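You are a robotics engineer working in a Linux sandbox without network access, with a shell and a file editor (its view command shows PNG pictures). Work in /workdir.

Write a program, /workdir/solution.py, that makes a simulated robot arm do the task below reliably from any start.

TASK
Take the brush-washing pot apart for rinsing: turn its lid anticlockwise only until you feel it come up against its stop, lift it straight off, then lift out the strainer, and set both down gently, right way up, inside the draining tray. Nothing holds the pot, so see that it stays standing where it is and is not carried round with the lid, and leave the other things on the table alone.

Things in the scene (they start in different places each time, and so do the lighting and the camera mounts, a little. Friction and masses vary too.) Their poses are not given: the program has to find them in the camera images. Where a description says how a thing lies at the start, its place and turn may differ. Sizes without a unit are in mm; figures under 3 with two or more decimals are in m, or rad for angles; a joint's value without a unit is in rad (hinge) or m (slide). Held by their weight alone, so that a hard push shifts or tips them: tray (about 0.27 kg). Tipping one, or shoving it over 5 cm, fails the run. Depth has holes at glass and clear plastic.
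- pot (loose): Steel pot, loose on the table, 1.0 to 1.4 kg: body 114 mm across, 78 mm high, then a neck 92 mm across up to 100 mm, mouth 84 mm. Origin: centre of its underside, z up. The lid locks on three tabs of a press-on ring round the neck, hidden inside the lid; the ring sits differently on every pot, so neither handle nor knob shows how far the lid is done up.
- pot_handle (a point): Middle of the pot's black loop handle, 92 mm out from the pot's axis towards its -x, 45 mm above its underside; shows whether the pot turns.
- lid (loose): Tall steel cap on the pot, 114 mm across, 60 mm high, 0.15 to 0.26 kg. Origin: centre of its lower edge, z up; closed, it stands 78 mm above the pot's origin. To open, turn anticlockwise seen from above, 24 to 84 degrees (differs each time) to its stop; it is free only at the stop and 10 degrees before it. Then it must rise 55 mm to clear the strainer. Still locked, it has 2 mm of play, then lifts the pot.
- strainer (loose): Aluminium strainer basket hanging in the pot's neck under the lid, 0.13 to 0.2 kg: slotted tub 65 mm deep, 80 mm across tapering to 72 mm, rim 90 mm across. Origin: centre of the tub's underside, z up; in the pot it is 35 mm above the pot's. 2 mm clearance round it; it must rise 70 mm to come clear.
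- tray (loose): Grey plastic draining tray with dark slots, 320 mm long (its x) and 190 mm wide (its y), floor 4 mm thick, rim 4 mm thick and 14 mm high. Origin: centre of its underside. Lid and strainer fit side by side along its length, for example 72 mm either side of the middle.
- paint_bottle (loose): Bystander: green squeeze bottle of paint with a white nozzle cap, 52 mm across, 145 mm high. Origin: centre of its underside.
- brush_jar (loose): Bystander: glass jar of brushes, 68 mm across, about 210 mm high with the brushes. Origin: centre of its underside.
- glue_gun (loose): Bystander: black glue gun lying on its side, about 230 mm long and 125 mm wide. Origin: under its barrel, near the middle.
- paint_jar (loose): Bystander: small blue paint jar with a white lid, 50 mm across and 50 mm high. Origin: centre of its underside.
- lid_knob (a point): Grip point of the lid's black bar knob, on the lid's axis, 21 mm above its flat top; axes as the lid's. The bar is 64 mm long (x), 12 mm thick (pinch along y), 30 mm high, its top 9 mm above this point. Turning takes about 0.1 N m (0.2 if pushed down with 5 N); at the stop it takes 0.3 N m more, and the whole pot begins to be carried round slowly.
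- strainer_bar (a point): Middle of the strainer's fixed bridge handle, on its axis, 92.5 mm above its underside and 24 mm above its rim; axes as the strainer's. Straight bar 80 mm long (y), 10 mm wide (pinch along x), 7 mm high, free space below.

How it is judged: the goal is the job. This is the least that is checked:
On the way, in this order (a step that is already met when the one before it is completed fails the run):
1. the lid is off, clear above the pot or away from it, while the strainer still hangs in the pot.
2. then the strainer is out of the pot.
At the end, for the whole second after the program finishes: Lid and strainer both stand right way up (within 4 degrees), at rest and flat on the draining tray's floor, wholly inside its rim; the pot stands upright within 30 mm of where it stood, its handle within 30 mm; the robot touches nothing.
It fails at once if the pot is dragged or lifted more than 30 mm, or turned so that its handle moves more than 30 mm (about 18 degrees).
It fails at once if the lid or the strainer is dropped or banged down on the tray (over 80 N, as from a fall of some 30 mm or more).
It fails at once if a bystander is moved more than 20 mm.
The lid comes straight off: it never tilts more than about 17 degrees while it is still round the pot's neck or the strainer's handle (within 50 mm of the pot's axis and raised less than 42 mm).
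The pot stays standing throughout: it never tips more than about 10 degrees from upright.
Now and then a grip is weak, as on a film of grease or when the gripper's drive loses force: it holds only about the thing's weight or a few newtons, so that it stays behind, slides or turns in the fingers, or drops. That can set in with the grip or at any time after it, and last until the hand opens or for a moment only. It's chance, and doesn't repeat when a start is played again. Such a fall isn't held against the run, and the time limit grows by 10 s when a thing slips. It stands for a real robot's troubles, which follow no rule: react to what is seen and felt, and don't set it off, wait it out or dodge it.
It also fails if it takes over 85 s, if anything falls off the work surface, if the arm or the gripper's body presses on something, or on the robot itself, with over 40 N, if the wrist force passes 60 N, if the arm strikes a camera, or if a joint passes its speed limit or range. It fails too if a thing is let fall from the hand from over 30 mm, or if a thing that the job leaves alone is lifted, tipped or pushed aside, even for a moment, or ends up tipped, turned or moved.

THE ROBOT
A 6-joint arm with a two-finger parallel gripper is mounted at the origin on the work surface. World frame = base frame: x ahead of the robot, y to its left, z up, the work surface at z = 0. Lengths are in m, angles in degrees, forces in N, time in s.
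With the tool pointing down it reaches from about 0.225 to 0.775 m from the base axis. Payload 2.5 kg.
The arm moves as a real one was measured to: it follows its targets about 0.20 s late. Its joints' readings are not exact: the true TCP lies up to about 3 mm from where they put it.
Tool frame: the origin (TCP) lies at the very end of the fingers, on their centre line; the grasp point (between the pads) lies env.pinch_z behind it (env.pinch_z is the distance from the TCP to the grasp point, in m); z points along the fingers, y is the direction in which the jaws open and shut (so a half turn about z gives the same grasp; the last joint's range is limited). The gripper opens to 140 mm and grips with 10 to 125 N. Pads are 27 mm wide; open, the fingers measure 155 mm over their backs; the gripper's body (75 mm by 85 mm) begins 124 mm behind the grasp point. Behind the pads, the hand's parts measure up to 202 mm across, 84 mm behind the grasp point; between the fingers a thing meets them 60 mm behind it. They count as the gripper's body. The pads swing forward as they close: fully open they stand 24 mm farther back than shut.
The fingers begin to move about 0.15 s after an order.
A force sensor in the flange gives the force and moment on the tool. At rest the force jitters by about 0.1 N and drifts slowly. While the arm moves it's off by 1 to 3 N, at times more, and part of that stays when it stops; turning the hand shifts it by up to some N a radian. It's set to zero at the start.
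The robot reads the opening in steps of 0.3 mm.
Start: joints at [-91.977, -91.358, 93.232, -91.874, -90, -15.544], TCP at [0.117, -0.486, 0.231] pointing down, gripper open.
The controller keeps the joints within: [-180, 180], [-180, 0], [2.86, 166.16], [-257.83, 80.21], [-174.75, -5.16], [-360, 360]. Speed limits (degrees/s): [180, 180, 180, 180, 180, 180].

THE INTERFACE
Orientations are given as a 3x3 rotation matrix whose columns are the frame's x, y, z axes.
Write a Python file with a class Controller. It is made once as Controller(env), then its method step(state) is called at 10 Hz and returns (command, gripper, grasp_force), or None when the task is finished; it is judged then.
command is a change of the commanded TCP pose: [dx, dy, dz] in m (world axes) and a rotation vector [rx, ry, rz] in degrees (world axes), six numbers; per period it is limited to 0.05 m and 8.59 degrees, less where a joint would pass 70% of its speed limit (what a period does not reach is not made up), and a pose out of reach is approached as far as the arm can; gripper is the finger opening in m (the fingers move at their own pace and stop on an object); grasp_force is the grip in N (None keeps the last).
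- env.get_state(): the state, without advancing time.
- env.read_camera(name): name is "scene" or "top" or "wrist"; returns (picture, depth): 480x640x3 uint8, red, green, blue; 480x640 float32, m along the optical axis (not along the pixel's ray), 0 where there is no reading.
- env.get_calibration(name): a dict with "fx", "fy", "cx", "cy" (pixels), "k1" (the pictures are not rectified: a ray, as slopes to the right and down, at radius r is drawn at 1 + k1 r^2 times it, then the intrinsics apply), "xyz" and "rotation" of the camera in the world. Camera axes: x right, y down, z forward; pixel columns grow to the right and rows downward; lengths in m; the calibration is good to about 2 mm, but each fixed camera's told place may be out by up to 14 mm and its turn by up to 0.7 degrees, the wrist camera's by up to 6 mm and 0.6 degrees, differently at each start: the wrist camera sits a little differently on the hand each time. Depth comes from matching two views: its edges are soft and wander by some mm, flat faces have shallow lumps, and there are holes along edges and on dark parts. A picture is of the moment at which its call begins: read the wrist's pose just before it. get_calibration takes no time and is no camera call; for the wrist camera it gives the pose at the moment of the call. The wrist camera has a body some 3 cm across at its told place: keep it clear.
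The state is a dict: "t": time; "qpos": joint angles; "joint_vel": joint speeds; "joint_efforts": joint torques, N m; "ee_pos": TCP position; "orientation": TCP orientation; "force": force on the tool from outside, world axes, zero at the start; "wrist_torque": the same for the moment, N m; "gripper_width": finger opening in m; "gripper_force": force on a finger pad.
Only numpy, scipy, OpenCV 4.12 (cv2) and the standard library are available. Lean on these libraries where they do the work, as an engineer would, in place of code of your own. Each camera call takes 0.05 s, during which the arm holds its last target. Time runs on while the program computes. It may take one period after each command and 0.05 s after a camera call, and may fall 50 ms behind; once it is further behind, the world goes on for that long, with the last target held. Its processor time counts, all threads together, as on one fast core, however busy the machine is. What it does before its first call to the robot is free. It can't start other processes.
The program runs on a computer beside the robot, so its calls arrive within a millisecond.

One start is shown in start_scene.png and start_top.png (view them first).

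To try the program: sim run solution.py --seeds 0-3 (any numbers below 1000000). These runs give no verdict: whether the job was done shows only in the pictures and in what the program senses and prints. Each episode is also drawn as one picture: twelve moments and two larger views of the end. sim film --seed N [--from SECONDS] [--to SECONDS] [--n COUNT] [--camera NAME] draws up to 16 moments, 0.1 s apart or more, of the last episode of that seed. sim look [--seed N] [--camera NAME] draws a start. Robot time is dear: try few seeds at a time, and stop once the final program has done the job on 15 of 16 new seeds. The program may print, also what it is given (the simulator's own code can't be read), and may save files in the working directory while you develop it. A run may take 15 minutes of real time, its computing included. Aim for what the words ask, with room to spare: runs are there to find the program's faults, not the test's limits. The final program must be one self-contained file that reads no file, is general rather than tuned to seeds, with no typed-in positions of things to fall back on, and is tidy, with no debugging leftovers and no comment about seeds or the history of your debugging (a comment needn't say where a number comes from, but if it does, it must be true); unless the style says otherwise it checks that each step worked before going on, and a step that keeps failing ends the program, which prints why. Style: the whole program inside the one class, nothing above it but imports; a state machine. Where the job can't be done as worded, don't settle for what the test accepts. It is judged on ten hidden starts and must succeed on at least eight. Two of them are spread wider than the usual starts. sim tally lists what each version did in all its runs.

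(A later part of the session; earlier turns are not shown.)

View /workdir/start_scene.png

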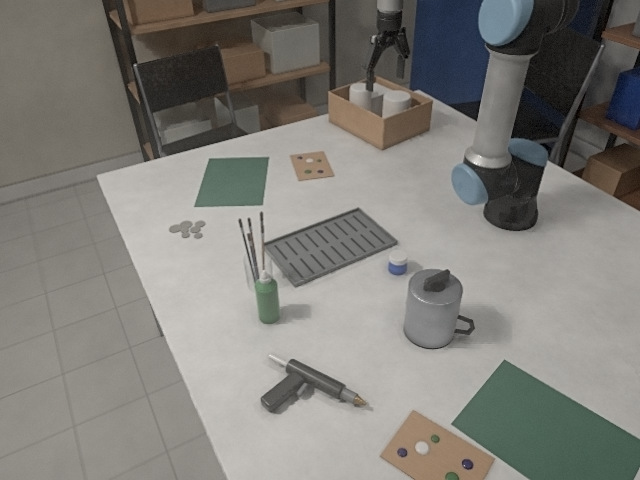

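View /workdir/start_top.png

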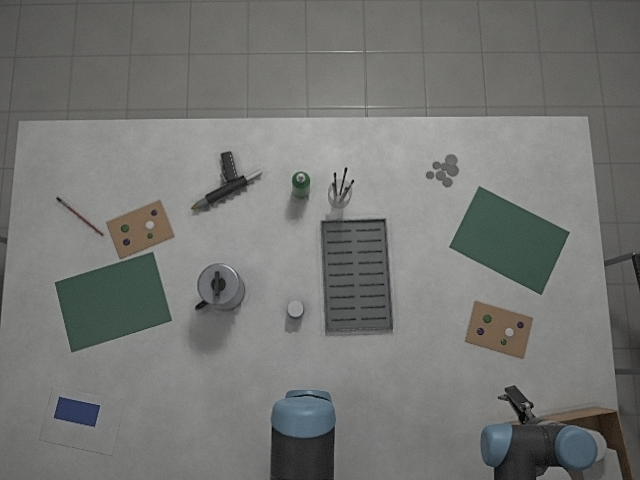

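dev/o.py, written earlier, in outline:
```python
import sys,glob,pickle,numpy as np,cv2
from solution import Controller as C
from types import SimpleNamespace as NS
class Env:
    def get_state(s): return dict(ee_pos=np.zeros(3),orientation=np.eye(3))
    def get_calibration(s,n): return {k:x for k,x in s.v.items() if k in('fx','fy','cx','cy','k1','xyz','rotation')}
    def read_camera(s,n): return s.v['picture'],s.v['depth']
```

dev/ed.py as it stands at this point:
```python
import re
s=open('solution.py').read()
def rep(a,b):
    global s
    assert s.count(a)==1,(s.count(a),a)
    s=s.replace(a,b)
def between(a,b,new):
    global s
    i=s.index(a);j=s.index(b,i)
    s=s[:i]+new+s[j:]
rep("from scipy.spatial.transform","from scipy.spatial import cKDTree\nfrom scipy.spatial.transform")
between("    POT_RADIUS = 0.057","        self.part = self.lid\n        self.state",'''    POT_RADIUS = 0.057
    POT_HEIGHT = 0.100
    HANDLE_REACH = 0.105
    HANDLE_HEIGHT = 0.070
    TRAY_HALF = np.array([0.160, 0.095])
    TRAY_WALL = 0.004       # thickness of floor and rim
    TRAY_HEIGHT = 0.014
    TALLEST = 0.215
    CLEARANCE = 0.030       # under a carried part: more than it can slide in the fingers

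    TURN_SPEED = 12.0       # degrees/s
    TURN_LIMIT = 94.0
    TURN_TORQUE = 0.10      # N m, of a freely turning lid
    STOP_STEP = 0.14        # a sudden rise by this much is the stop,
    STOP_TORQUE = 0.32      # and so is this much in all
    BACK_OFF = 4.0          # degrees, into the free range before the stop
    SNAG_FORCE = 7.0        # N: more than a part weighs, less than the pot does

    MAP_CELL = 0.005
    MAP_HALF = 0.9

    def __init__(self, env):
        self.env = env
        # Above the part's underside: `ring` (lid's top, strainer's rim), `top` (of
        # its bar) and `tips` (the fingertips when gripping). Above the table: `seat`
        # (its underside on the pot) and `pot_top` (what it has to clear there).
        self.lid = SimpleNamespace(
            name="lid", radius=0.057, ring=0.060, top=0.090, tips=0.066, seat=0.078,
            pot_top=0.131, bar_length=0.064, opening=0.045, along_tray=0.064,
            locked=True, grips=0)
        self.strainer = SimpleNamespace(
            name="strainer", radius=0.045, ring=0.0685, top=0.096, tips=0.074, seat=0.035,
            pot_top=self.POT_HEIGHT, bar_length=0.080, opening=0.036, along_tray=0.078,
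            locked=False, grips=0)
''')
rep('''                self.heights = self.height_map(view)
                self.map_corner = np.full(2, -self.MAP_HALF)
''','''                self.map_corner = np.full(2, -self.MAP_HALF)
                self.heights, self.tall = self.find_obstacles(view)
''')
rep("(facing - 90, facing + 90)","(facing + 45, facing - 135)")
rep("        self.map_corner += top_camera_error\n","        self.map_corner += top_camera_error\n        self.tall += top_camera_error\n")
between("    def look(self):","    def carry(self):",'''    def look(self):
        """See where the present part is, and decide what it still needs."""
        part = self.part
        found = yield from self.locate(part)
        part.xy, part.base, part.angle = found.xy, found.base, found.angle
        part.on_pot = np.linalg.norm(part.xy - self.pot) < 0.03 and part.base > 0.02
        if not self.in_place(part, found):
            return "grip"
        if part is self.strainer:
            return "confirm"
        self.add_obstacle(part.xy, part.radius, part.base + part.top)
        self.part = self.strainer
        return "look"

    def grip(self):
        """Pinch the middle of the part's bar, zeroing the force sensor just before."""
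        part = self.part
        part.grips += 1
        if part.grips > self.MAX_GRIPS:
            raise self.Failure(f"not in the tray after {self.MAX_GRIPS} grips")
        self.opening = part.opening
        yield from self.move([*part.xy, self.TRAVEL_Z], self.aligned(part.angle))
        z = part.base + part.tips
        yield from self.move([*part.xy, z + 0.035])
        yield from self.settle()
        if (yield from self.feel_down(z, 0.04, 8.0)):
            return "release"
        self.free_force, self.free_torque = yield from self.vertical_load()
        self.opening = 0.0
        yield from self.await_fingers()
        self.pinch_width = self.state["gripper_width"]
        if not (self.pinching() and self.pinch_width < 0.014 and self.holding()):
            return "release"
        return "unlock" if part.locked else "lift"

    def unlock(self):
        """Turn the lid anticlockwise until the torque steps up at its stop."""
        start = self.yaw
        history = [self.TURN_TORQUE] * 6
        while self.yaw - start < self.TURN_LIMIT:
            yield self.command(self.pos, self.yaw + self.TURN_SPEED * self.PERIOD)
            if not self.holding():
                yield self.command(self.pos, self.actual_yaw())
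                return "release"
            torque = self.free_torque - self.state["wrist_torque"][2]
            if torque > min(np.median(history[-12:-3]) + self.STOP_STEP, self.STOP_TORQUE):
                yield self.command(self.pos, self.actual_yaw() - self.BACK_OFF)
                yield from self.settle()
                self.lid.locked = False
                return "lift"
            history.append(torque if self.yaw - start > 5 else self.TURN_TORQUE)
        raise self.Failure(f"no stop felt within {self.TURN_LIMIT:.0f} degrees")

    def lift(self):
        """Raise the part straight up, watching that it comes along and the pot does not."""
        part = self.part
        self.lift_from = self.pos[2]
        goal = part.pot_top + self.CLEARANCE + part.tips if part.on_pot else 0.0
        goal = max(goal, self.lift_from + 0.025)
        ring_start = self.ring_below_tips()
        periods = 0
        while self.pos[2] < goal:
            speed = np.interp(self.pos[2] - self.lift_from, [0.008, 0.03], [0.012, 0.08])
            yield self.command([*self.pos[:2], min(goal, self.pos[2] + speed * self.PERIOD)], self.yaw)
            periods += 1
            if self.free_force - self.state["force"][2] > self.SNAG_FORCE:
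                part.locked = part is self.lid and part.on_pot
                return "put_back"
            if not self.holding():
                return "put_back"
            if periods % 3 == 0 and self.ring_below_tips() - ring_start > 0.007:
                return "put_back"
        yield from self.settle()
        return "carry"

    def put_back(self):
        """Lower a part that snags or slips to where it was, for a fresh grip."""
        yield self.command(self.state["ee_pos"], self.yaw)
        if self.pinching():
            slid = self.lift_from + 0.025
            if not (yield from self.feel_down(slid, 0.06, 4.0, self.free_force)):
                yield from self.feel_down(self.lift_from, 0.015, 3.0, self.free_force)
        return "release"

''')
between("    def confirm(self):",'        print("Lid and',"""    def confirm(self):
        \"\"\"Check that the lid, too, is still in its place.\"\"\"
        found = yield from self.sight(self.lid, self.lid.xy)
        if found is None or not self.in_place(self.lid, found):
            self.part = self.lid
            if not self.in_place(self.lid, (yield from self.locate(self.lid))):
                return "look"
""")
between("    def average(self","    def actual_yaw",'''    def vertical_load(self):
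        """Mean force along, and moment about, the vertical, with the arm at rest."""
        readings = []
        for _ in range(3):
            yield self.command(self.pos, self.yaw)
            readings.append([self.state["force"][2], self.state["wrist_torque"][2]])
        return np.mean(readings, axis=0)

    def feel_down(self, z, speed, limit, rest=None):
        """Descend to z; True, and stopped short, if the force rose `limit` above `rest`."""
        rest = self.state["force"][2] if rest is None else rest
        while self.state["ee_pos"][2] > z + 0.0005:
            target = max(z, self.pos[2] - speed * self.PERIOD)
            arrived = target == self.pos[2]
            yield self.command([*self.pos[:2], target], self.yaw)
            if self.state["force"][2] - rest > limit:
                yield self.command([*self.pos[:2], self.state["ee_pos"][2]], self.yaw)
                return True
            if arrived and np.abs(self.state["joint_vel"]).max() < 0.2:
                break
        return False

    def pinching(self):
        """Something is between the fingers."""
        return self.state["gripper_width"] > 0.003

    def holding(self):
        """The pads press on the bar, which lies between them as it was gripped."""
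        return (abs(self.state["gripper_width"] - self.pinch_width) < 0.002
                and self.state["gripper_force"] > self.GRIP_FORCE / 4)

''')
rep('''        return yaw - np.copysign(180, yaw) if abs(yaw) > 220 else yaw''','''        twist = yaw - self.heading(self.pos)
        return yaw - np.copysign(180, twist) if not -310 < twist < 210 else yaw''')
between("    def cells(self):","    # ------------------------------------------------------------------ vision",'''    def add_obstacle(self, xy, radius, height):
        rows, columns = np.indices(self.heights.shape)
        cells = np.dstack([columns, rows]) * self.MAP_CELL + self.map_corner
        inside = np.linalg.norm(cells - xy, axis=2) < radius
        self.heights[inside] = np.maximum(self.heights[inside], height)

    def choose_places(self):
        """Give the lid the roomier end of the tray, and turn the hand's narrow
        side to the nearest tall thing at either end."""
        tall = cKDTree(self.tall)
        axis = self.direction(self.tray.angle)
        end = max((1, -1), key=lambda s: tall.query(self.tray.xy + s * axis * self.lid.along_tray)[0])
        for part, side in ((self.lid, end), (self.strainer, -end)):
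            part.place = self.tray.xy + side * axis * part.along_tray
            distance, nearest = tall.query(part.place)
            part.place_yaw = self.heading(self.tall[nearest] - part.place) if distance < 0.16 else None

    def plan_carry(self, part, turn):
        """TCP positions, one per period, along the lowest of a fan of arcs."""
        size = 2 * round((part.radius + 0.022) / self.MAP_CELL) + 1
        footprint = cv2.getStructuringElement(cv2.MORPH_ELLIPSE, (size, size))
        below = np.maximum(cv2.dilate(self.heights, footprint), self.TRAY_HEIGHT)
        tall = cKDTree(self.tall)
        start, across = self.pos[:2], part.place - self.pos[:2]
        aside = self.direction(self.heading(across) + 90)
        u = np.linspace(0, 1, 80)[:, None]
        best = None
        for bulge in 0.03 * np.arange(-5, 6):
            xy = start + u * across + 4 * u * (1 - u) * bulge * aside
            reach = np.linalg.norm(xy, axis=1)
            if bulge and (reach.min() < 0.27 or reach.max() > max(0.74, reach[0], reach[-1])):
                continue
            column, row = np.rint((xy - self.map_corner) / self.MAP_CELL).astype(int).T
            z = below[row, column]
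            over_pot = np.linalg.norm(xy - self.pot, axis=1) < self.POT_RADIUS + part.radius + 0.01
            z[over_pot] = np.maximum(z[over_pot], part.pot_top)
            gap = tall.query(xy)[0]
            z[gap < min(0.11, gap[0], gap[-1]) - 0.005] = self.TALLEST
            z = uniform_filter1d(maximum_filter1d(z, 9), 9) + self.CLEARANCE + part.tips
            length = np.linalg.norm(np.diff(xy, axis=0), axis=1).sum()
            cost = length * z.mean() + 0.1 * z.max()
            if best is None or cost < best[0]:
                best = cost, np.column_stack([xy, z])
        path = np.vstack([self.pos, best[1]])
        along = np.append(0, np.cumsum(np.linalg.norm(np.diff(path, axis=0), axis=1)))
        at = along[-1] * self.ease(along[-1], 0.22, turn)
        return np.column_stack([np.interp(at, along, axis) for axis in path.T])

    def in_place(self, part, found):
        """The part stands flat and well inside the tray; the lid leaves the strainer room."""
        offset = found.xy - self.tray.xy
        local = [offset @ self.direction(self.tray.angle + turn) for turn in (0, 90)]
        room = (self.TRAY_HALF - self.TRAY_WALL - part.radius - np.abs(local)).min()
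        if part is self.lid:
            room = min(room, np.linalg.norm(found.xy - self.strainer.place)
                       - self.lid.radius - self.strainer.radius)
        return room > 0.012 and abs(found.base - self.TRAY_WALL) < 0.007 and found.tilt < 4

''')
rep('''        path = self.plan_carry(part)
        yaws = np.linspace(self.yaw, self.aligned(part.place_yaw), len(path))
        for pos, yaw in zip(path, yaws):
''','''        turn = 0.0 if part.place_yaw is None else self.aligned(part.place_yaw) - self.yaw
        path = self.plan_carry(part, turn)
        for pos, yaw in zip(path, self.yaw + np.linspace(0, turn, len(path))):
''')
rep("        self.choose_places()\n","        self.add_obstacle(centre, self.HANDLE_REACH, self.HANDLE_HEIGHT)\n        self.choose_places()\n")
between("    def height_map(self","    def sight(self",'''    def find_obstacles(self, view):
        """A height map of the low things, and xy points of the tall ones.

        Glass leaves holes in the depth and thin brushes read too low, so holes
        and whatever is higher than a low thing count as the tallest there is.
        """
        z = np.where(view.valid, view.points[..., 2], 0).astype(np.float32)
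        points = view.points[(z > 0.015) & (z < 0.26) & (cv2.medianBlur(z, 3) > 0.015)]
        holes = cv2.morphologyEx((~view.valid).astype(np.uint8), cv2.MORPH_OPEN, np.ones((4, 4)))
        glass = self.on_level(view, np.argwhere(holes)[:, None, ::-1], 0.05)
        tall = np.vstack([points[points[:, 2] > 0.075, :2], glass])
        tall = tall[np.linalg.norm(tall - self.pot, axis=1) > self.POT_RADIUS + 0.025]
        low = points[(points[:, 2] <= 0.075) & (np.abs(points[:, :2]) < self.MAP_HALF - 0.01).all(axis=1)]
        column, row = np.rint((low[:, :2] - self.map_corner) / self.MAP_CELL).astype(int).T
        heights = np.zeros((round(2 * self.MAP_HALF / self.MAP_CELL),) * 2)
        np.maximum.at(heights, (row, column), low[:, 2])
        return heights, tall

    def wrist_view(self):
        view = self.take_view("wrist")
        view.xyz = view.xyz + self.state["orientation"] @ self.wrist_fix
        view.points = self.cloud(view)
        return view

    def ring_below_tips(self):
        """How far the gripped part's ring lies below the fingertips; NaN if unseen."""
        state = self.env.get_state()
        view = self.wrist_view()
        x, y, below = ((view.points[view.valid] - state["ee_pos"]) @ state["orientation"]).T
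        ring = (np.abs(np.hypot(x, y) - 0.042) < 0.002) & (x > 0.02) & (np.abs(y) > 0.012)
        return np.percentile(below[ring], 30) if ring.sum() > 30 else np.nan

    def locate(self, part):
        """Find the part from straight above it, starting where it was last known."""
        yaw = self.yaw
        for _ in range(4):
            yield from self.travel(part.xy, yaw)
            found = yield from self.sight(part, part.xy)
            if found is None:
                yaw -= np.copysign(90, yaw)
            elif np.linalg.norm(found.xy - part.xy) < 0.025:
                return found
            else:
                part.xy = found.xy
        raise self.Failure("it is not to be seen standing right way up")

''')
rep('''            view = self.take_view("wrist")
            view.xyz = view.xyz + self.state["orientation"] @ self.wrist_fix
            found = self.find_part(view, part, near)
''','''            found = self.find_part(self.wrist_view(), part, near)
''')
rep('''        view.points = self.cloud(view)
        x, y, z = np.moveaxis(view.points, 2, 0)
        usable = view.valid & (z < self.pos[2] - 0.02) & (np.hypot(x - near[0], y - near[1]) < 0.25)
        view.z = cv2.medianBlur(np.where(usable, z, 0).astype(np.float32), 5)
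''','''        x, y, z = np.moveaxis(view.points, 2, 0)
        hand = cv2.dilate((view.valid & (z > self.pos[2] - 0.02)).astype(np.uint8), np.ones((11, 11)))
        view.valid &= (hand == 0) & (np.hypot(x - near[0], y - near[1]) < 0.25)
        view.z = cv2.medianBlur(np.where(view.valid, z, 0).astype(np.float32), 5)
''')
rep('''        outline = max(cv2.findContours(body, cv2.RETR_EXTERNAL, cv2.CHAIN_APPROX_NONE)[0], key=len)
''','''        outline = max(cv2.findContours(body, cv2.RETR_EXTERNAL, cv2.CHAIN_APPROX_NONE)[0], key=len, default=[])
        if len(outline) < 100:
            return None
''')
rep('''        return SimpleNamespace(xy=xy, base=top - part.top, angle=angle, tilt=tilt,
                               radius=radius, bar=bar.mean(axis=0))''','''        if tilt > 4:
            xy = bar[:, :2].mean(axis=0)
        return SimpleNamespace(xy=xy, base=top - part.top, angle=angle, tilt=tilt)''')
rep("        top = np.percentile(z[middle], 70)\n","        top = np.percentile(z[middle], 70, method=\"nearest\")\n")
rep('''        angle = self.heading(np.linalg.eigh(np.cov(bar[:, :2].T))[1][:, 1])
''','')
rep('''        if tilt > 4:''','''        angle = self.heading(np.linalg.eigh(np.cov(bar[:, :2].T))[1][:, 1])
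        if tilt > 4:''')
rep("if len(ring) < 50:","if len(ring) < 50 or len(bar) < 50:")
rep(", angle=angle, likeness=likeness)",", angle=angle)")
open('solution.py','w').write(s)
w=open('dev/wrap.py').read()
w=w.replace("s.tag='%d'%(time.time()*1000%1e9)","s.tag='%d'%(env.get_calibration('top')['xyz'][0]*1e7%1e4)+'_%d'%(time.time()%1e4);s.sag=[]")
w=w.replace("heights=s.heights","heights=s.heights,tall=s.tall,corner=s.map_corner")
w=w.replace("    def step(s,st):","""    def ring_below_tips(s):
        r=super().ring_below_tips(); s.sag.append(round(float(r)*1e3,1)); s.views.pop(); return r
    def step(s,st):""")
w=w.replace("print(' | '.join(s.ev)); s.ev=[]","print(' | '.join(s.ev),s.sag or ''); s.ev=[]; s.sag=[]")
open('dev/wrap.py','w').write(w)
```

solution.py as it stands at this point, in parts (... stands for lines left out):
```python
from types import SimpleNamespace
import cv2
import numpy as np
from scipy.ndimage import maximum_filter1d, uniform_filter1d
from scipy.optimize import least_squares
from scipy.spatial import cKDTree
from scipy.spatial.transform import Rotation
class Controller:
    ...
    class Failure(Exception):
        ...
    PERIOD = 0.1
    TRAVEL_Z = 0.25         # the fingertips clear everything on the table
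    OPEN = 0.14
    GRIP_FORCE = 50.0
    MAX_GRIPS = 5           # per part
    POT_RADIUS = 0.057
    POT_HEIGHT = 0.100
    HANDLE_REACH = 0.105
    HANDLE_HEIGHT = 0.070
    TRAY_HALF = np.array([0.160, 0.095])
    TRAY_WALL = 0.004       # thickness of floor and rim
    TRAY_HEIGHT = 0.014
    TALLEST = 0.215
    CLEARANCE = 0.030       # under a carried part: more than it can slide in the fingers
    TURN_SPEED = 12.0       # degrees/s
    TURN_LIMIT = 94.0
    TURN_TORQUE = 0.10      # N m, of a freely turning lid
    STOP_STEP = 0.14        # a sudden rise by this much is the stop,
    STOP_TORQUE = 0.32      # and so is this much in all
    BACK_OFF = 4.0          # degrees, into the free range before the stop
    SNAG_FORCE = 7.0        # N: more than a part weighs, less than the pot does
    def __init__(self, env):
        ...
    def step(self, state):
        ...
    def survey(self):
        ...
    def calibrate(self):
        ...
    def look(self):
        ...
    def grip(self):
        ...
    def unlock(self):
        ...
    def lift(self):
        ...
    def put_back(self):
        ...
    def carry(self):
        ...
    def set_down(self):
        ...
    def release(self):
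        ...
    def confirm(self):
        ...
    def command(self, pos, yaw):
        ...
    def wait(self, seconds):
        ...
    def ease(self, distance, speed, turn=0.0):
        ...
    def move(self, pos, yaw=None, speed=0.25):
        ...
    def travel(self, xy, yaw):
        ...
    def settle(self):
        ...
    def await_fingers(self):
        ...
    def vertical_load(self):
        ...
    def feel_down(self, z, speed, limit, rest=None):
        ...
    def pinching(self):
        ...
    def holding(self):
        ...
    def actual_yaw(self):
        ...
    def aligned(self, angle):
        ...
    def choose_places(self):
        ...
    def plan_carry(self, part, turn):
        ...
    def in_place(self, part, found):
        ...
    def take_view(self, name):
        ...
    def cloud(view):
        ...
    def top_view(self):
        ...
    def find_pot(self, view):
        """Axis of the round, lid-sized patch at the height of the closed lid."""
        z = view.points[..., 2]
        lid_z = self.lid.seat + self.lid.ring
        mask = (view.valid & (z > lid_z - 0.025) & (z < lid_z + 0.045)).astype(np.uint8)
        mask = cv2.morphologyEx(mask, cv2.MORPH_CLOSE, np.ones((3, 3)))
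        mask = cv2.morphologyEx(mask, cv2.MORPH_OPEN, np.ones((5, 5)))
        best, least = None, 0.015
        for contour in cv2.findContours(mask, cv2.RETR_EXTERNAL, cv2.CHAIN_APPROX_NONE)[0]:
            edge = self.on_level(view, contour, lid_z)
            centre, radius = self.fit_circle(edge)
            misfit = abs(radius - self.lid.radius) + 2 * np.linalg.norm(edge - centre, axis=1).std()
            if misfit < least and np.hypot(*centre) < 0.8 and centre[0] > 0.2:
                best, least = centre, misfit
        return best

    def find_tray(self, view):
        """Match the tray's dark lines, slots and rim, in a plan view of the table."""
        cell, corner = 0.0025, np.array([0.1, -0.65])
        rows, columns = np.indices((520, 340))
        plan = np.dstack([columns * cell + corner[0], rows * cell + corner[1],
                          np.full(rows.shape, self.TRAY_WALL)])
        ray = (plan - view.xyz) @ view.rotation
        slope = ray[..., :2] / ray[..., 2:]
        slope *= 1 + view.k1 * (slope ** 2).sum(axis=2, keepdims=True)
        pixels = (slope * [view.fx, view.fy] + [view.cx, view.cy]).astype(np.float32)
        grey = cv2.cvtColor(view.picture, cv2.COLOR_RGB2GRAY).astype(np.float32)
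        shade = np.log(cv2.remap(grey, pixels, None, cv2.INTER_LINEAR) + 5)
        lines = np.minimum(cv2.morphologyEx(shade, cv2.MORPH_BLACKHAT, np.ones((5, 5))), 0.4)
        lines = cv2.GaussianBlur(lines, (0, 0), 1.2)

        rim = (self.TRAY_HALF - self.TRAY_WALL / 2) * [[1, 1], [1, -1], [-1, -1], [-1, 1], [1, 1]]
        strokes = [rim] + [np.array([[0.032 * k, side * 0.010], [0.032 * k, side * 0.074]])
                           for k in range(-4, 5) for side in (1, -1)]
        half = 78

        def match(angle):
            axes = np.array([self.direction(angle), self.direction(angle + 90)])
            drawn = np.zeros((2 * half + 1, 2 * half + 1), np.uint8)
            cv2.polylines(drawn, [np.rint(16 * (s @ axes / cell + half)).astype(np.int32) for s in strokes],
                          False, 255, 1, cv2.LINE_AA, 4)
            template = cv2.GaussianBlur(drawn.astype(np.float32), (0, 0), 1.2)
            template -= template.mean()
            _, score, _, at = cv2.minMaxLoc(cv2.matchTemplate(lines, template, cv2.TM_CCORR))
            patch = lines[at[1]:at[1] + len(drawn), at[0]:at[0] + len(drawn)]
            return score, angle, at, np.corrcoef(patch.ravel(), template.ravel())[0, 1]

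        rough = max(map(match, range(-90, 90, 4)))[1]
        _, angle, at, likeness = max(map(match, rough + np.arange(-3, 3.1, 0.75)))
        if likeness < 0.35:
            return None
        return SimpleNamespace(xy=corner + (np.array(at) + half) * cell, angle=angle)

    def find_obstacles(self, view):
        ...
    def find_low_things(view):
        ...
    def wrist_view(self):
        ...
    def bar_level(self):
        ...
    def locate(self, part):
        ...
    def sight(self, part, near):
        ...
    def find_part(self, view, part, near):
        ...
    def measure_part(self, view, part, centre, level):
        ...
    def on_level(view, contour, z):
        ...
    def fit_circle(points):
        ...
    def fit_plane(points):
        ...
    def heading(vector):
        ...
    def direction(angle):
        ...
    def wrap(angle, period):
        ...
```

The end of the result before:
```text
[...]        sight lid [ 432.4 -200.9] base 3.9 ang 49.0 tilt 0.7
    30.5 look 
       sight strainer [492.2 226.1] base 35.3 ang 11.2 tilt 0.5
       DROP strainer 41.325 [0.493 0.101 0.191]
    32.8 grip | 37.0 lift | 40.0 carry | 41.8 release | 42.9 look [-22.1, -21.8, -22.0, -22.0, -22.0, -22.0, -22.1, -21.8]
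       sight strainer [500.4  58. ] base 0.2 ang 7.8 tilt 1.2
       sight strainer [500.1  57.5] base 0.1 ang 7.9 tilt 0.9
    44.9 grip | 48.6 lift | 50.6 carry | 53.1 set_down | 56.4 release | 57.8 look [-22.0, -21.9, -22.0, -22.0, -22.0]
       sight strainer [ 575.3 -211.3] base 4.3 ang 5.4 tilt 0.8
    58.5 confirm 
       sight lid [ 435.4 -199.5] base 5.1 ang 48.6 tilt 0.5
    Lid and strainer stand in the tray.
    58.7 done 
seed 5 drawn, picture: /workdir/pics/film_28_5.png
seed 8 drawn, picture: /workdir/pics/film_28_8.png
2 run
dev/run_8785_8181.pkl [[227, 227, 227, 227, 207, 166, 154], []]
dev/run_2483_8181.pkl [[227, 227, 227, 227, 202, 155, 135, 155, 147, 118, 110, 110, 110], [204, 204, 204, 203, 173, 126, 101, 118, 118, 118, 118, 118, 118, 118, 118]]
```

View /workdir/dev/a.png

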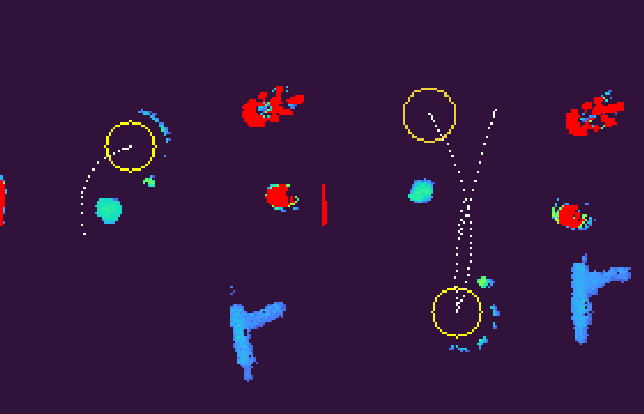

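```bash
cd /workdir; sim film --seed 5 --from 23.7 --to 25 --n 12 --camera scene
```

View /workdir/pics/film_28_5.png

```text
picture: /workdir/pics/part_2_5.png
```

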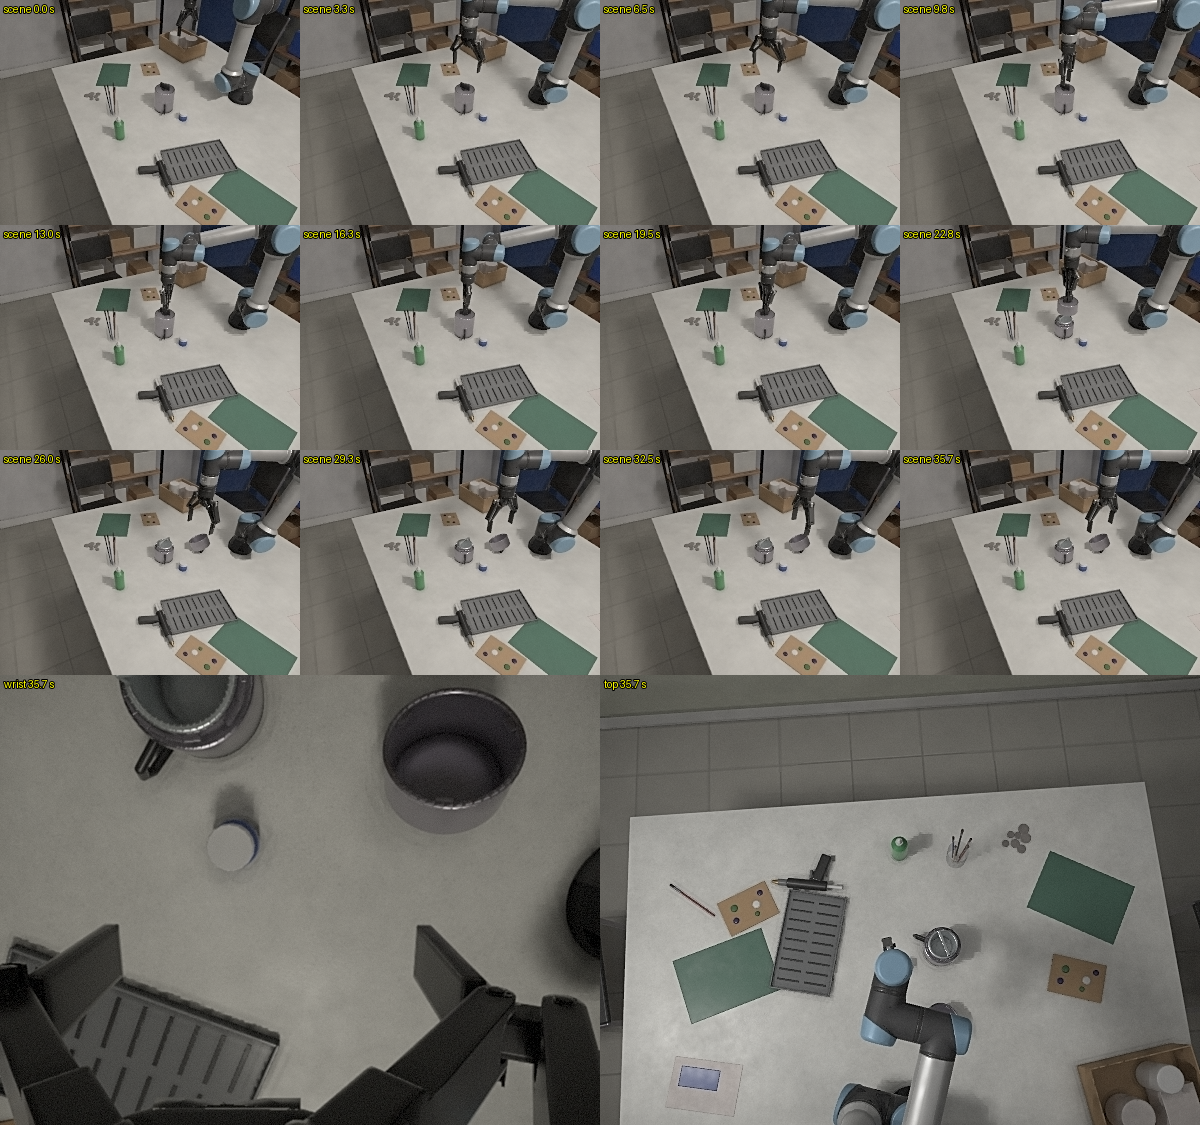

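```bash
cd /workdir; cat > dev/ed4.py <<'E'
exec(open('dev/ed.py').read().split('rep("from scipy.spatial.transform"')[0])
rep("np.array([0.1, -0.65])","np.array([0.0, -0.7])")
rep("np.indices((520, 340))","np.indices((560, 400))")
rep('''            misfit = abs(radius - self.lid.radius) + 2 * np.linalg.norm(edge - centre, axis=1).std()
''','''            scatter = np.median(np.abs(np.linalg.norm(edge - centre, axis=1) - radius))
            misfit = abs(radius - self.lid.radius) + 3 * scatter
''')
open('solution.py','w').write(s)
E
python3 dev/ed4.py
cat > dev/st.py <<'E'
import sys;sys.path.insert(0,'dev')
from o import *
import collections
S=collections.defaultdict(list)
for f in sorted(glob.glob('dev/old/run_*.pkl')):
    try:d=pickle.load(open(f,'rb'))
    except Exception: continue
    for t,n,ph,pn,pos,fix,R,v in d['views']:
        c=mk(v);rs=[]
        fc=c.fit_circle
        def g(p): r=fc(p);rs.append((r[1],np.median(abs(np.linalg.norm(p-r[0],axis=1)-r[1])),r[0]));return r
        c.fit_circle=g
        if n=='top':
            w=c.top_view();p=c.find_pot(w);tr=c.find_tray(w)
            print('top',((p-d['pot'])*1e3).round(),((tr.xy-p+d['pot']-d['tray']['xy'])*1e3).round(),sorted([(round(1e3*(abs(r-.057)+3*s),1),x.round(2).tolist()) for r,s,x in rs])[:2]);continue
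        if ph=='confirm':continue
        c.pos=pos;c.wrist_fix=fix;c.state=dict(orientation=R);part=getattr(c,pn)
        r=c.find_part(c.wrist_view(),part,pos[:2])
        if r is None: S['miss'].append((f[-14:],round(t)))
        else: S[pn,r.base>.02].append((rs[-1][0]*1e3,r.tilt))
for k,v in S.items(): print(k,len(v),(sorted(set(v)) if k=='miss' else np.percentile(v,[0,50,95,100],axis=0).T.round(1).tolist()))
E
python3 dev/st.py; sed -n 1,400p solution.py
```

```text
top [0. 1.] [0. 0.] [(np.float64(7.4), [0.58, 0.16]), (np.float64(47.0), [0.71, -0.02])]
top [0. 1.] [0. 0.] [(np.float64(7.4), [0.58, 0.16]), (np.float64(47.0), [0.71, -0.02])]
top [-5.  9.] [0. 0.] [(np.float64(9.7), [0.6, -0.17]), (np.float64(33.7), [-0.03, -0.62])]
top [15.  1.] [0. 0.] [(np.float64(6.1), [0.52, 0.2]), (np.float64(14.6), [-0.04, -0.63])]
top [ 4. -1.] [0. 0.] [(np.float64(8.4), [0.55, 0.25]), (np.float64(29.9), [-0.03, -0.63])]
top [-2.  7.] [0. 0.] [(np.float64(10.8), [0.62, 0.09]), (np.float64(26.8), [0.05, -0.72])]
top [-7.  4.] [-0.  0.] [(np.float64(5.1), [0.59, -0.13]), (np.float64(45.9), [0.78, 0.02])]
top [ 3. -6.] [0. 0.] [(np.float64(5.0), [0.5, 0.22]), (np.float64(28.2), [-0.04, -0.63])]
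top [ 3. -6.] [0. 0.] [(np.float64(5.0), [0.5, 0.22]), (np.float64(28.2), [-0.04, -0.63])]
top [18.  8.] [-0.  0.] [(np.float64(7.6), [0.55, -0.19]), (np.float64(37.6), [0.05, -0.73])]
top [ 4. -8.] [0. 0.] [(np.float64(7.5), [0.59, 0.14]), (np.float64(30.5), [0.05, -0.74])]
top [ 4. -8.] [0. 0.] [(np.float64(7.5), [0.59, 0.14]), (np.float64(30.5), [0.05, -0.74])]
top [-6.  1.] [0. 0.] [(np.float64(6.9), [0.5, 0.29]), (np.float64(46.1), [0.78, -0.01])]
top [ 1. -1.] [0. 0.] [(np.float64(7.7), [0.48, -0.13]), (np.float64(30.3), [-0.03, -0.63])]
top [ 1. -1.] [0. 0.] [(np.float64(7.7), [0.48, -0.13]), (np.float64(30.3), [-0.03, -0.63])]
('lid', np.True_) 96 [[54.6, 55.0, 55.3, 55.4], [0.0, 0.5, 1.0, 1.1]]
('lid', np.False_) 32 [[54.7, 55.1, 55.5, 55.6], [0.4, 0.7, 10.0, 10.1]]
('strainer', np.True_) 30 [[46.8, 47.2, 47.3, 47.3], [0.0, 0.9, 1.7, 2.2]]
('strainer', np.False_) 26 [[43.3, 43.6, 43.7, 43.8], [0.5, 1.5, 1.9, 2.0]]
miss 32 [('_2483_8028.pkl', 52), ('_2483_8028.pkl', 55), ('_2483_8028.pkl', 57), ('_2483_8028.pkl', 58), ('_2483_8028.pkl', 60), ('_8785_8028.pkl', 26), ('_8785_8028.pkl', 28), ('_8785_8028.pkl', 29), ('_8785_8028.pkl', 31), ('_8785_8028.pkl', 34)]
from types import SimpleNamespace

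import cv2
import numpy as np
from scipy.ndimage import maximum_filter1d, uniform_filter1d
from scipy.optimize import least_squares
from scipy.spatial import cKDTree
from scipy.spatial.transform import Rotation


class Controller:
    """Unlocks the pot's lid by feel, then stands lid and strainer in the tray.

    A state machine: each state is a generator that yields one command per
    period and returns the name of the next state. The hand always points down,
    so its pose is a position (m) and a yaw (degrees).
    """

    class Failure(Exception):
        """A step cannot be completed."""

    PERIOD = 0.1
    TRAVEL_Z = 0.25         # the fingertips clear everything on the table
    OPEN = 0.14
    GRIP_FORCE = 50.0
    MAX_GRIPS = 5           # per part

    POT_RADIUS = 0.057
    POT_HEIGHT = 0.100
    HANDLE_REACH = 0.105
    HANDLE_HEIGHT = 0.070
    TRAY_HALF = np.array([0.160, 0.095])
    TRAY_WALL = 0.004       # thickness of floor and rim
    TRAY_HEIGHT = 0.014
    TALLEST = 0.215
    CLEARANCE = 0.030       # under a carried part: more than it can slide in the fingers

    TURN_SPEED = 12.0       # degrees/s
    TURN_LIMIT = 94.0
    TURN_TORQUE = 0.10      # N m, of a freely turning lid
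    STOP_STEP = 0.14        # a sudden rise by this much is the stop,
    STOP_TORQUE = 0.32      # and so is this much in all
    BACK_OFF = 4.0          # degrees, into the free range before the stop
    SNAG_FORCE = 7.0        # N: more than a part weighs, less than the pot does

    def __init__(self, env):
        self.env = env
        # Above the part's underside: `ring` (lid's top, strainer's rim), `top` (of
        # its bar) and `tips` (the fingertips when gripping). Above the table: `seat`
        # (its underside on the pot) and `pot_top` (what it has to clear there).
        self.lid = SimpleNamespace(
            name="lid", radius=0.057, ring=0.060, top=0.090, tips=0.066, seat=0.078,
            pot_top=0.131, bar_length=0.064, opening=0.045, along_tray=0.064,
            locked=True, grips=0)
        self.strainer = SimpleNamespace(
            name="strainer", radius=0.045, ring=0.0685, top=0.096, tips=0.074, seat=0.035,
            pot_top=self.POT_HEIGHT, bar_length=0.080, opening=0.036, along_tray=0.078,
            locked=False, grips=0)
        self.part = self.lid
        self.state = env.get_state()
        self.pos = np.array(self.state["ee_pos"])
        self.yaw = self.heading(self.state["orientation"][:, 0])
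        self.opening = self.OPEN
        self.wrist_fix = np.zeros(3)    # wrist camera's error, in tool axes
        self.phase = "survey"
        self.running = self.survey()

    def step(self, state):
        self.state = state
        while self.phase != "done":
            try:
                return next(self.running)
            except StopIteration as ended:
                self.phase = ended.value
                if self.phase != "done":
                    self.running = getattr(self, self.phase)()
            except self.Failure as why:
                print(f"Giving up in state '{self.phase}' ({self.part.name}): {why}")
                self.phase = "done"
        return None

    # ------------------------------------------------------------------ states

    def survey(self):
        """Find pot, tray and obstacles with the top camera."""
        for _ in range(3):
            view = self.top_view()
            self.pot = self.find_pot(view)
            self.tray = self.find_tray(view)
            if self.pot is not None and self.tray is not None:
                self.low, self.tall = self.find_obstacles(view)
                return "calibrate"
            yield from self.wait(0.2)
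        raise self.Failure("the top camera does not show both pot and tray")

    def calibrate(self):
        """See the lid from two sides, which cancels the wrist camera's error."""
        facing = self.heading(self.pot)
        seen, nearby = [], []
        for yaw in (facing + 45, facing - 135):
            yield from self.travel(self.pot, yaw)
            found = yield from self.sight(self.lid, self.pot)
            if found is None:
                raise self.Failure("the wrist camera does not show the lid")
            seen.append(found)
            nearby.append(self.find_low_things(self.wrist_view()))
        centre = (seen[0].xy + seen[1].xy) / 2
        error = np.append(centre - seen[1].xy, self.lid.seat - seen[1].base)
        if np.linalg.norm(error) > 0.02:
            raise self.Failure("the two views of the lid disagree")
        self.wrist_fix = self.state["orientation"].T @ error
        top_camera_error = centre - self.pot
        self.tray.xy += top_camera_error
        self.low[:, :2] += top_camera_error
        self.tall += top_camera_error
        self.pot = centre
        self.lid.xy, self.strainer.xy = centre.copy(), centre.copy()
        self.low = np.vstack([self.low, *nearby])
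        self.low = self.low[np.linalg.norm(self.low[:, :2] - centre, axis=1) > self.POT_RADIUS + 0.02]
        self.choose_places()
        return "look"

    def look(self):
        """See where the present part is, and decide what it still needs."""
        part = self.part
        found = yield from self.locate(part)
        part.xy, part.base, part.angle, part.tilt = found.xy, found.base, found.angle, found.tilt
        part.on_pot = np.linalg.norm(part.xy - self.pot) < 0.03 and part.base > 0.02
        if not self.in_place(part, found):
            return "grip"
        if part is self.strainer:
            return "confirm"
        outline = part.xy + part.radius * self.direction(np.arange(0, 360, 5)).T
        self.low = np.vstack([self.low, np.insert(outline, 2, part.base + part.top, axis=1)])
        self.part = self.strainer
        return "look"

    def grip(self):
        """Pinch the middle of the part's bar, zeroing the force sensor just before."""
        part = self.part
        part.grips += 1
        if part.grips > self.MAX_GRIPS:
            raise self.Failure(f"not in the tray after {self.MAX_GRIPS} grips")
        self.opening = part.opening
        yield from self.move([*part.xy, self.TRAVEL_Z], self.aligned(part.angle))
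        z = part.base + part.tips + 0.03 * np.sin(np.radians(part.tilt))
        yield from self.move([*part.xy, z + 0.03])
        yield from self.settle()
        if (yield from self.feel_down(z, 0.025, 6.0)):
            return "release"
        self.free_force, self.free_torque = yield from self.vertical_load()
        self.opening = 0.0
        yield from self.await_fingers()
        self.pinch_width = self.state["gripper_width"]
        if not (self.pinching() and self.pinch_width < 0.014 and self.holding()):
            return "release"
        return "unlock" if part.locked else "lift"

    def unlock(self):
        """Turn the lid anticlockwise until the torque steps up at its stop."""
        start = self.yaw
        history = [self.TURN_TORQUE] * 6
        while self.yaw - start < self.TURN_LIMIT:
            yield self.command(self.pos, self.yaw + self.TURN_SPEED * self.PERIOD)
            if not self.holding():
                yield self.command(self.pos, self.actual_yaw())
                return "release"
            torque = self.free_torque - self.state["wrist_torque"][2]
            if torque > min(np.median(history[-12:-3]) + self.STOP_STEP, self.STOP_TORQUE):
                yield self.command(self.pos, self.actual_yaw() - self.BACK_OFF)
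                yield from self.settle()
                self.lid.locked = False
                return "lift"
            history.append(torque if self.yaw - start > 5 else self.TURN_TORQUE)
        raise self.Failure(f"no stop felt within {self.TURN_LIMIT:.0f} degrees")

    def lift(self):
        """Raise the part straight up, watching that it comes along and the pot does not."""
        part = self.part
        self.lift_from = self.pos[2]
        goal = part.pot_top + self.CLEARANCE + part.tips if part.on_pot else 0.0
        goal = max(goal, self.lift_from + 0.025)
        gripped_level = self.bar_level()
        periods = 0
        while self.pos[2] < goal:
            speed = np.interp(self.pos[2] - self.lift_from, [0.008, 0.03], [0.012, 0.08])
            yield self.command([*self.pos[:2], min(goal, self.pos[2] + speed * self.PERIOD)], self.yaw)
            periods += 1
            if self.free_force - self.state["force"][2] > self.SNAG_FORCE:
                part.locked = part is self.lid and part.on_pot
                return "put_back"
            if not self.holding():
                return "put_back"
            if periods % 3 == 0 and self.bar_level() - gripped_level > 0.006:
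                return "put_back"
        yield from self.settle()
        return "carry"

    def put_back(self):
        """Lower a part that snags or slips to where it was, for a fresh grip."""
        yield self.command(self.state["ee_pos"], self.yaw)
        for command in self.feel_down(self.lift_from, 0.02, 3.0, self.free_force):
            yield command
            if not self.pinching():
                break
        return "release"

    def carry(self):
        """Take the part to its place, as low as the things on the way allow."""
        part = self.part
        turn = 0.0 if part.place_yaw is None else self.aligned(part.place_yaw) - self.yaw
        path = self.plan_carry(part, turn)
        for pos, yaw in zip(path, self.yaw + np.linspace(0, turn, len(path))):
            yield self.command(pos, yaw)
            part.xy = np.array(self.state["ee_pos"][:2])
            if not self.pinching():
                return "release"
        yield from self.settle()
        part.xy = self.pos[:2].copy()
        return "set_down"

    def set_down(self):
        """Lower the part until the tray's floor is felt."""
        floor = self.TRAY_WALL + self.part.tips
        yield from self.move([*self.pos[:2], floor + 0.028])
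        yield from self.settle()
        if not (yield from self.feel_down(floor + 0.005, 0.015, 4.0)):
            yield from self.feel_down(floor - 0.005, 0.006, 3.0)
        return "release"

    def release(self):
        """Let go and withdraw upwards."""
        self.opening = self.part.opening
        yield from self.await_fingers()
        yield from self.move([*self.pos[:2], self.TRAVEL_Z])
        return "look"

    def confirm(self):
        """Check that the lid, too, is still in its place."""
        found = yield from self.sight(self.lid, self.lid.xy)
        if found is None or not self.in_place(self.lid, found):
            self.part = self.lid
            if not self.in_place(self.lid, (yield from self.locate(self.lid))):
                return "look"
        print("Lid and strainer stand in the tray.")
        return "done"

    # ------------------------------------------------------- motion and feeling

    def command(self, pos, yaw):
        pos = np.array(pos, float)
        change = np.concatenate([pos - self.pos, [0, 0, yaw - self.yaw]])
        self.pos, self.yaw = pos, yaw
        return change, self.opening, self.GRIP_FORCE

    def wait(self, seconds):
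        for _ in range(round(seconds / self.PERIOD)):
            yield self.command(self.pos, self.yaw)

    def ease(self, distance, speed, turn=0.0):
        """Fractions of a move, one per period, with a soft start and end."""
        seconds = max(1.5 * distance / speed, 1.5 * abs(turn) / 80, 1.8 * distance ** 0.5)
        u = np.linspace(0, 1, int(seconds / self.PERIOD) + 2)[1:]
        return u * u * (3 - 2 * u)

    def move(self, pos, yaw=None, speed=0.25):
        start, start_yaw = self.pos, self.yaw
        shift = np.asarray(pos) - start
        turn = 0.0 if yaw is None else yaw - start_yaw
        for u in self.ease(np.linalg.norm(shift), speed, turn):
            yield self.command(start + u * shift, start_yaw + u * turn)

    def travel(self, xy, yaw):
        """Swing the open hand round the base to above xy, and come to rest."""
        self.opening = self.OPEN
        start = np.array([np.hypot(*self.pos[:2]), self.heading(self.pos), self.pos[2], self.yaw])
        change = np.array([np.hypot(*xy), self.heading(xy), self.TRAVEL_Z, yaw]) - start
        distance = np.linalg.norm([*xy, self.TRAVEL_Z] - self.pos)
        for u in self.ease(distance, 0.4, change[3]):
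            radius, bearing, z, heading = start + u * change
            yield self.command([*(radius * self.direction(bearing)), z], heading)
        yield from self.settle()
        yield from self.await_fingers()

    def settle(self):
        """Wait until the arm is at its target, making up what the controller has cut off."""
        pos, yaw = self.pos, self.yaw
        for _ in range(3):
            for _ in range(10):
                yield self.command(pos, yaw)
                if (np.linalg.norm(self.state["ee_pos"] - pos) < 0.0006
                        and abs(self.actual_yaw() - yaw) < 0.3):
                    return
            self.pos, self.yaw = np.array(self.state["ee_pos"]), self.actual_yaw()
        raise self.Failure("the arm does not reach its target")

    def await_fingers(self):
        """Wait until the fingers have arrived, or stopped on something."""
        widths = [self.state["gripper_width"]]
        while abs(widths[-1] - self.opening) > 0.002 and len(widths) < 30:
            yield self.command(self.pos, self.yaw)
            widths.append(self.state["gripper_width"])
            if len(widths) > 4 and np.ptp(widths[-3:]) < 0.0005:
                return

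    def vertical_load(self):
        """Mean force along, and moment about, the vertical, with the arm at rest."""
        readings = []
        for _ in range(3):
            yield self.command(self.pos, self.yaw)
            readings.append([self.state["force"][2], self.state["wrist_torque"][2]])
        return np.mean(readings, axis=0)

    def feel_down(self, z, speed, limit, rest=None):
        """Descend to z; True, and stopped short, if the force rose `limit` above `rest`."""
        rest = self.state["force"][2] if rest is None else rest
        while self.state["ee_pos"][2] > z + 0.0005:
            target = max(z, self.pos[2] - speed * self.PERIOD)
            arrived = target == self.pos[2]
            yield self.command([*self.pos[:2], target], self.yaw)
            if self.state["force"][2] - rest > limit:
                yield self.command([*self.pos[:2], self.state["ee_pos"][2]], self.yaw)
                return True
            if arrived and np.abs(self.state["joint_vel"]).max() < 0.2:
                break
        return False

    def pinching(self):
        """Something is between the fingers."""
        return self.state["gripper_width"] > 0.003

    def holding(self):
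        """The pads press on the bar, which lies between them as it was gripped."""
        return (abs(self.state["gripper_width"] - self.pinch_width) < 0.002
                and self.state["gripper_force"] > self.GRIP_FORCE / 4)

    def actual_yaw(self):
        return self.yaw + self.wrap(self.heading(self.state["orientation"][:, 0]) - self.yaw, 360)

    def aligned(self, angle):
        """The nearest yaw along a line at `angle` that keeps the last joint in range."""
        yaw = self.yaw + self.wrap(angle - self.yaw, 180)
        twist = yaw - self.heading(self.pos)
        return yaw - np.copysign(180, twist) if not -310 < twist < 210 else yaw

    # ---------------------------------------------------------------- planning

    def choose_places(self):
        """Give the lid the roomier end of the tray, and turn the hand's narrow
        side to the nearest tall thing at either end."""
        tall = cKDTree(self.tall)
        axis = self.direction(self.tray.angle)
        end = max((1, -1), key=lambda s: tall.query(self.tray.xy + s * axis * self.lid.along_tray)[0])
        for part, side in ((self.lid, end), (self.strainer, -end)):
            part.place = self.tray.xy + side * axis * part.along_tray
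            distance, nearest = tall.query(part.place)
            part.place_yaw = self.heading(self.tall[nearest] - part.place) if distance < 0.16 else None

    def plan_carry(self, part, turn):
        """TCP positions, one per period, along the best of a fan of curves:
        short, low, and passing round things rather than over them."""
        low, tall = cKDTree(self.low[:, :2]), cKDTree(self.tall)
        start, across = self.pos[:2], part.place - self.pos[:2]
        u = np.linspace(0, 1, 60)[:, None]
        best = None
        for swerve in range(-75, 76, 15):
            control = start + 0.5 * np.linalg.norm(across) * self.direction(self.heading(across) + swerve)
            xy = (1 - u) ** 2 * start + 2 * u * (1 - u) * control + u ** 2 * part.place
            reach = np.linalg.norm(xy, axis=1)
            if swerve and (reach.min() < 0.27 or reach.max() > max(0.74, reach[0], reach[-1])):
                continue
            z = np.array([self.low[under, 2].max(initial=self.TRAY_HEIGHT)
                          for under in low.query_ball_point(xy, part.radius + 0.02)])
            from_pot = np.linalg.norm(xy - self.pot, axis=1) - part.radius - 0.01
            z = np.maximum(z, self.HANDLE_HEIGHT * (from_pot < self.HANDLE_REACH))
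            z = np.maximum(z, part.pot_top * (from_pot < self.POT_RADIUS))
            gap = tall.query(xy)[0]
            z[gap < min(0.11, gap[0], gap[-1]) - 0.005] = self.TALLEST
            z = uniform_filter1d(maximum_filter1d(z, 7), 7) + self.CLEARANCE + part.tips
            overhang = np.maximum(part.radius + 0.01 - low.query(xy)[0], 0)
            steps = np.linalg.norm(np.gradient(xy, axis=0), axis=1)
            cost = steps @ (z + 15 * overhang) + z.max()
            if best is None or cost < best[0]:
                best = cost, np.column_stack([xy, z])
        path = np.vstack([self.pos, best[1]])
        along = np.append(0, np.cumsum(np.linalg.norm(np.diff(path, axis=0), axis=1)))
        at = along[-1] * self.ease(along[-1], 0.22, turn)
        return np.column_stack([np.interp(at, along, axis) for axis in path.T])

    def in_place(self, part, found):
        """The part stands flat and well inside the tray; the lid leaves the strainer room."""
        offset = found.xy - self.tray.xy
        local = [offset @ self.direction(self.tray.angle + turn) for turn in (0, 90)]
        room = (self.TRAY_HALF - self.TRAY_WALL - part.radius - np.abs(local)).min()
        if part is self.lid:
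            room = min(room, np.linalg.norm(found.xy - self.strainer.place)
                       - self.lid.radius - self.strainer.radius)
        return room > 0.012 and abs(found.base - self.TRAY_WALL) < 0.007 and found.tilt < 4

    # ------------------------------------------------------------------ vision
```

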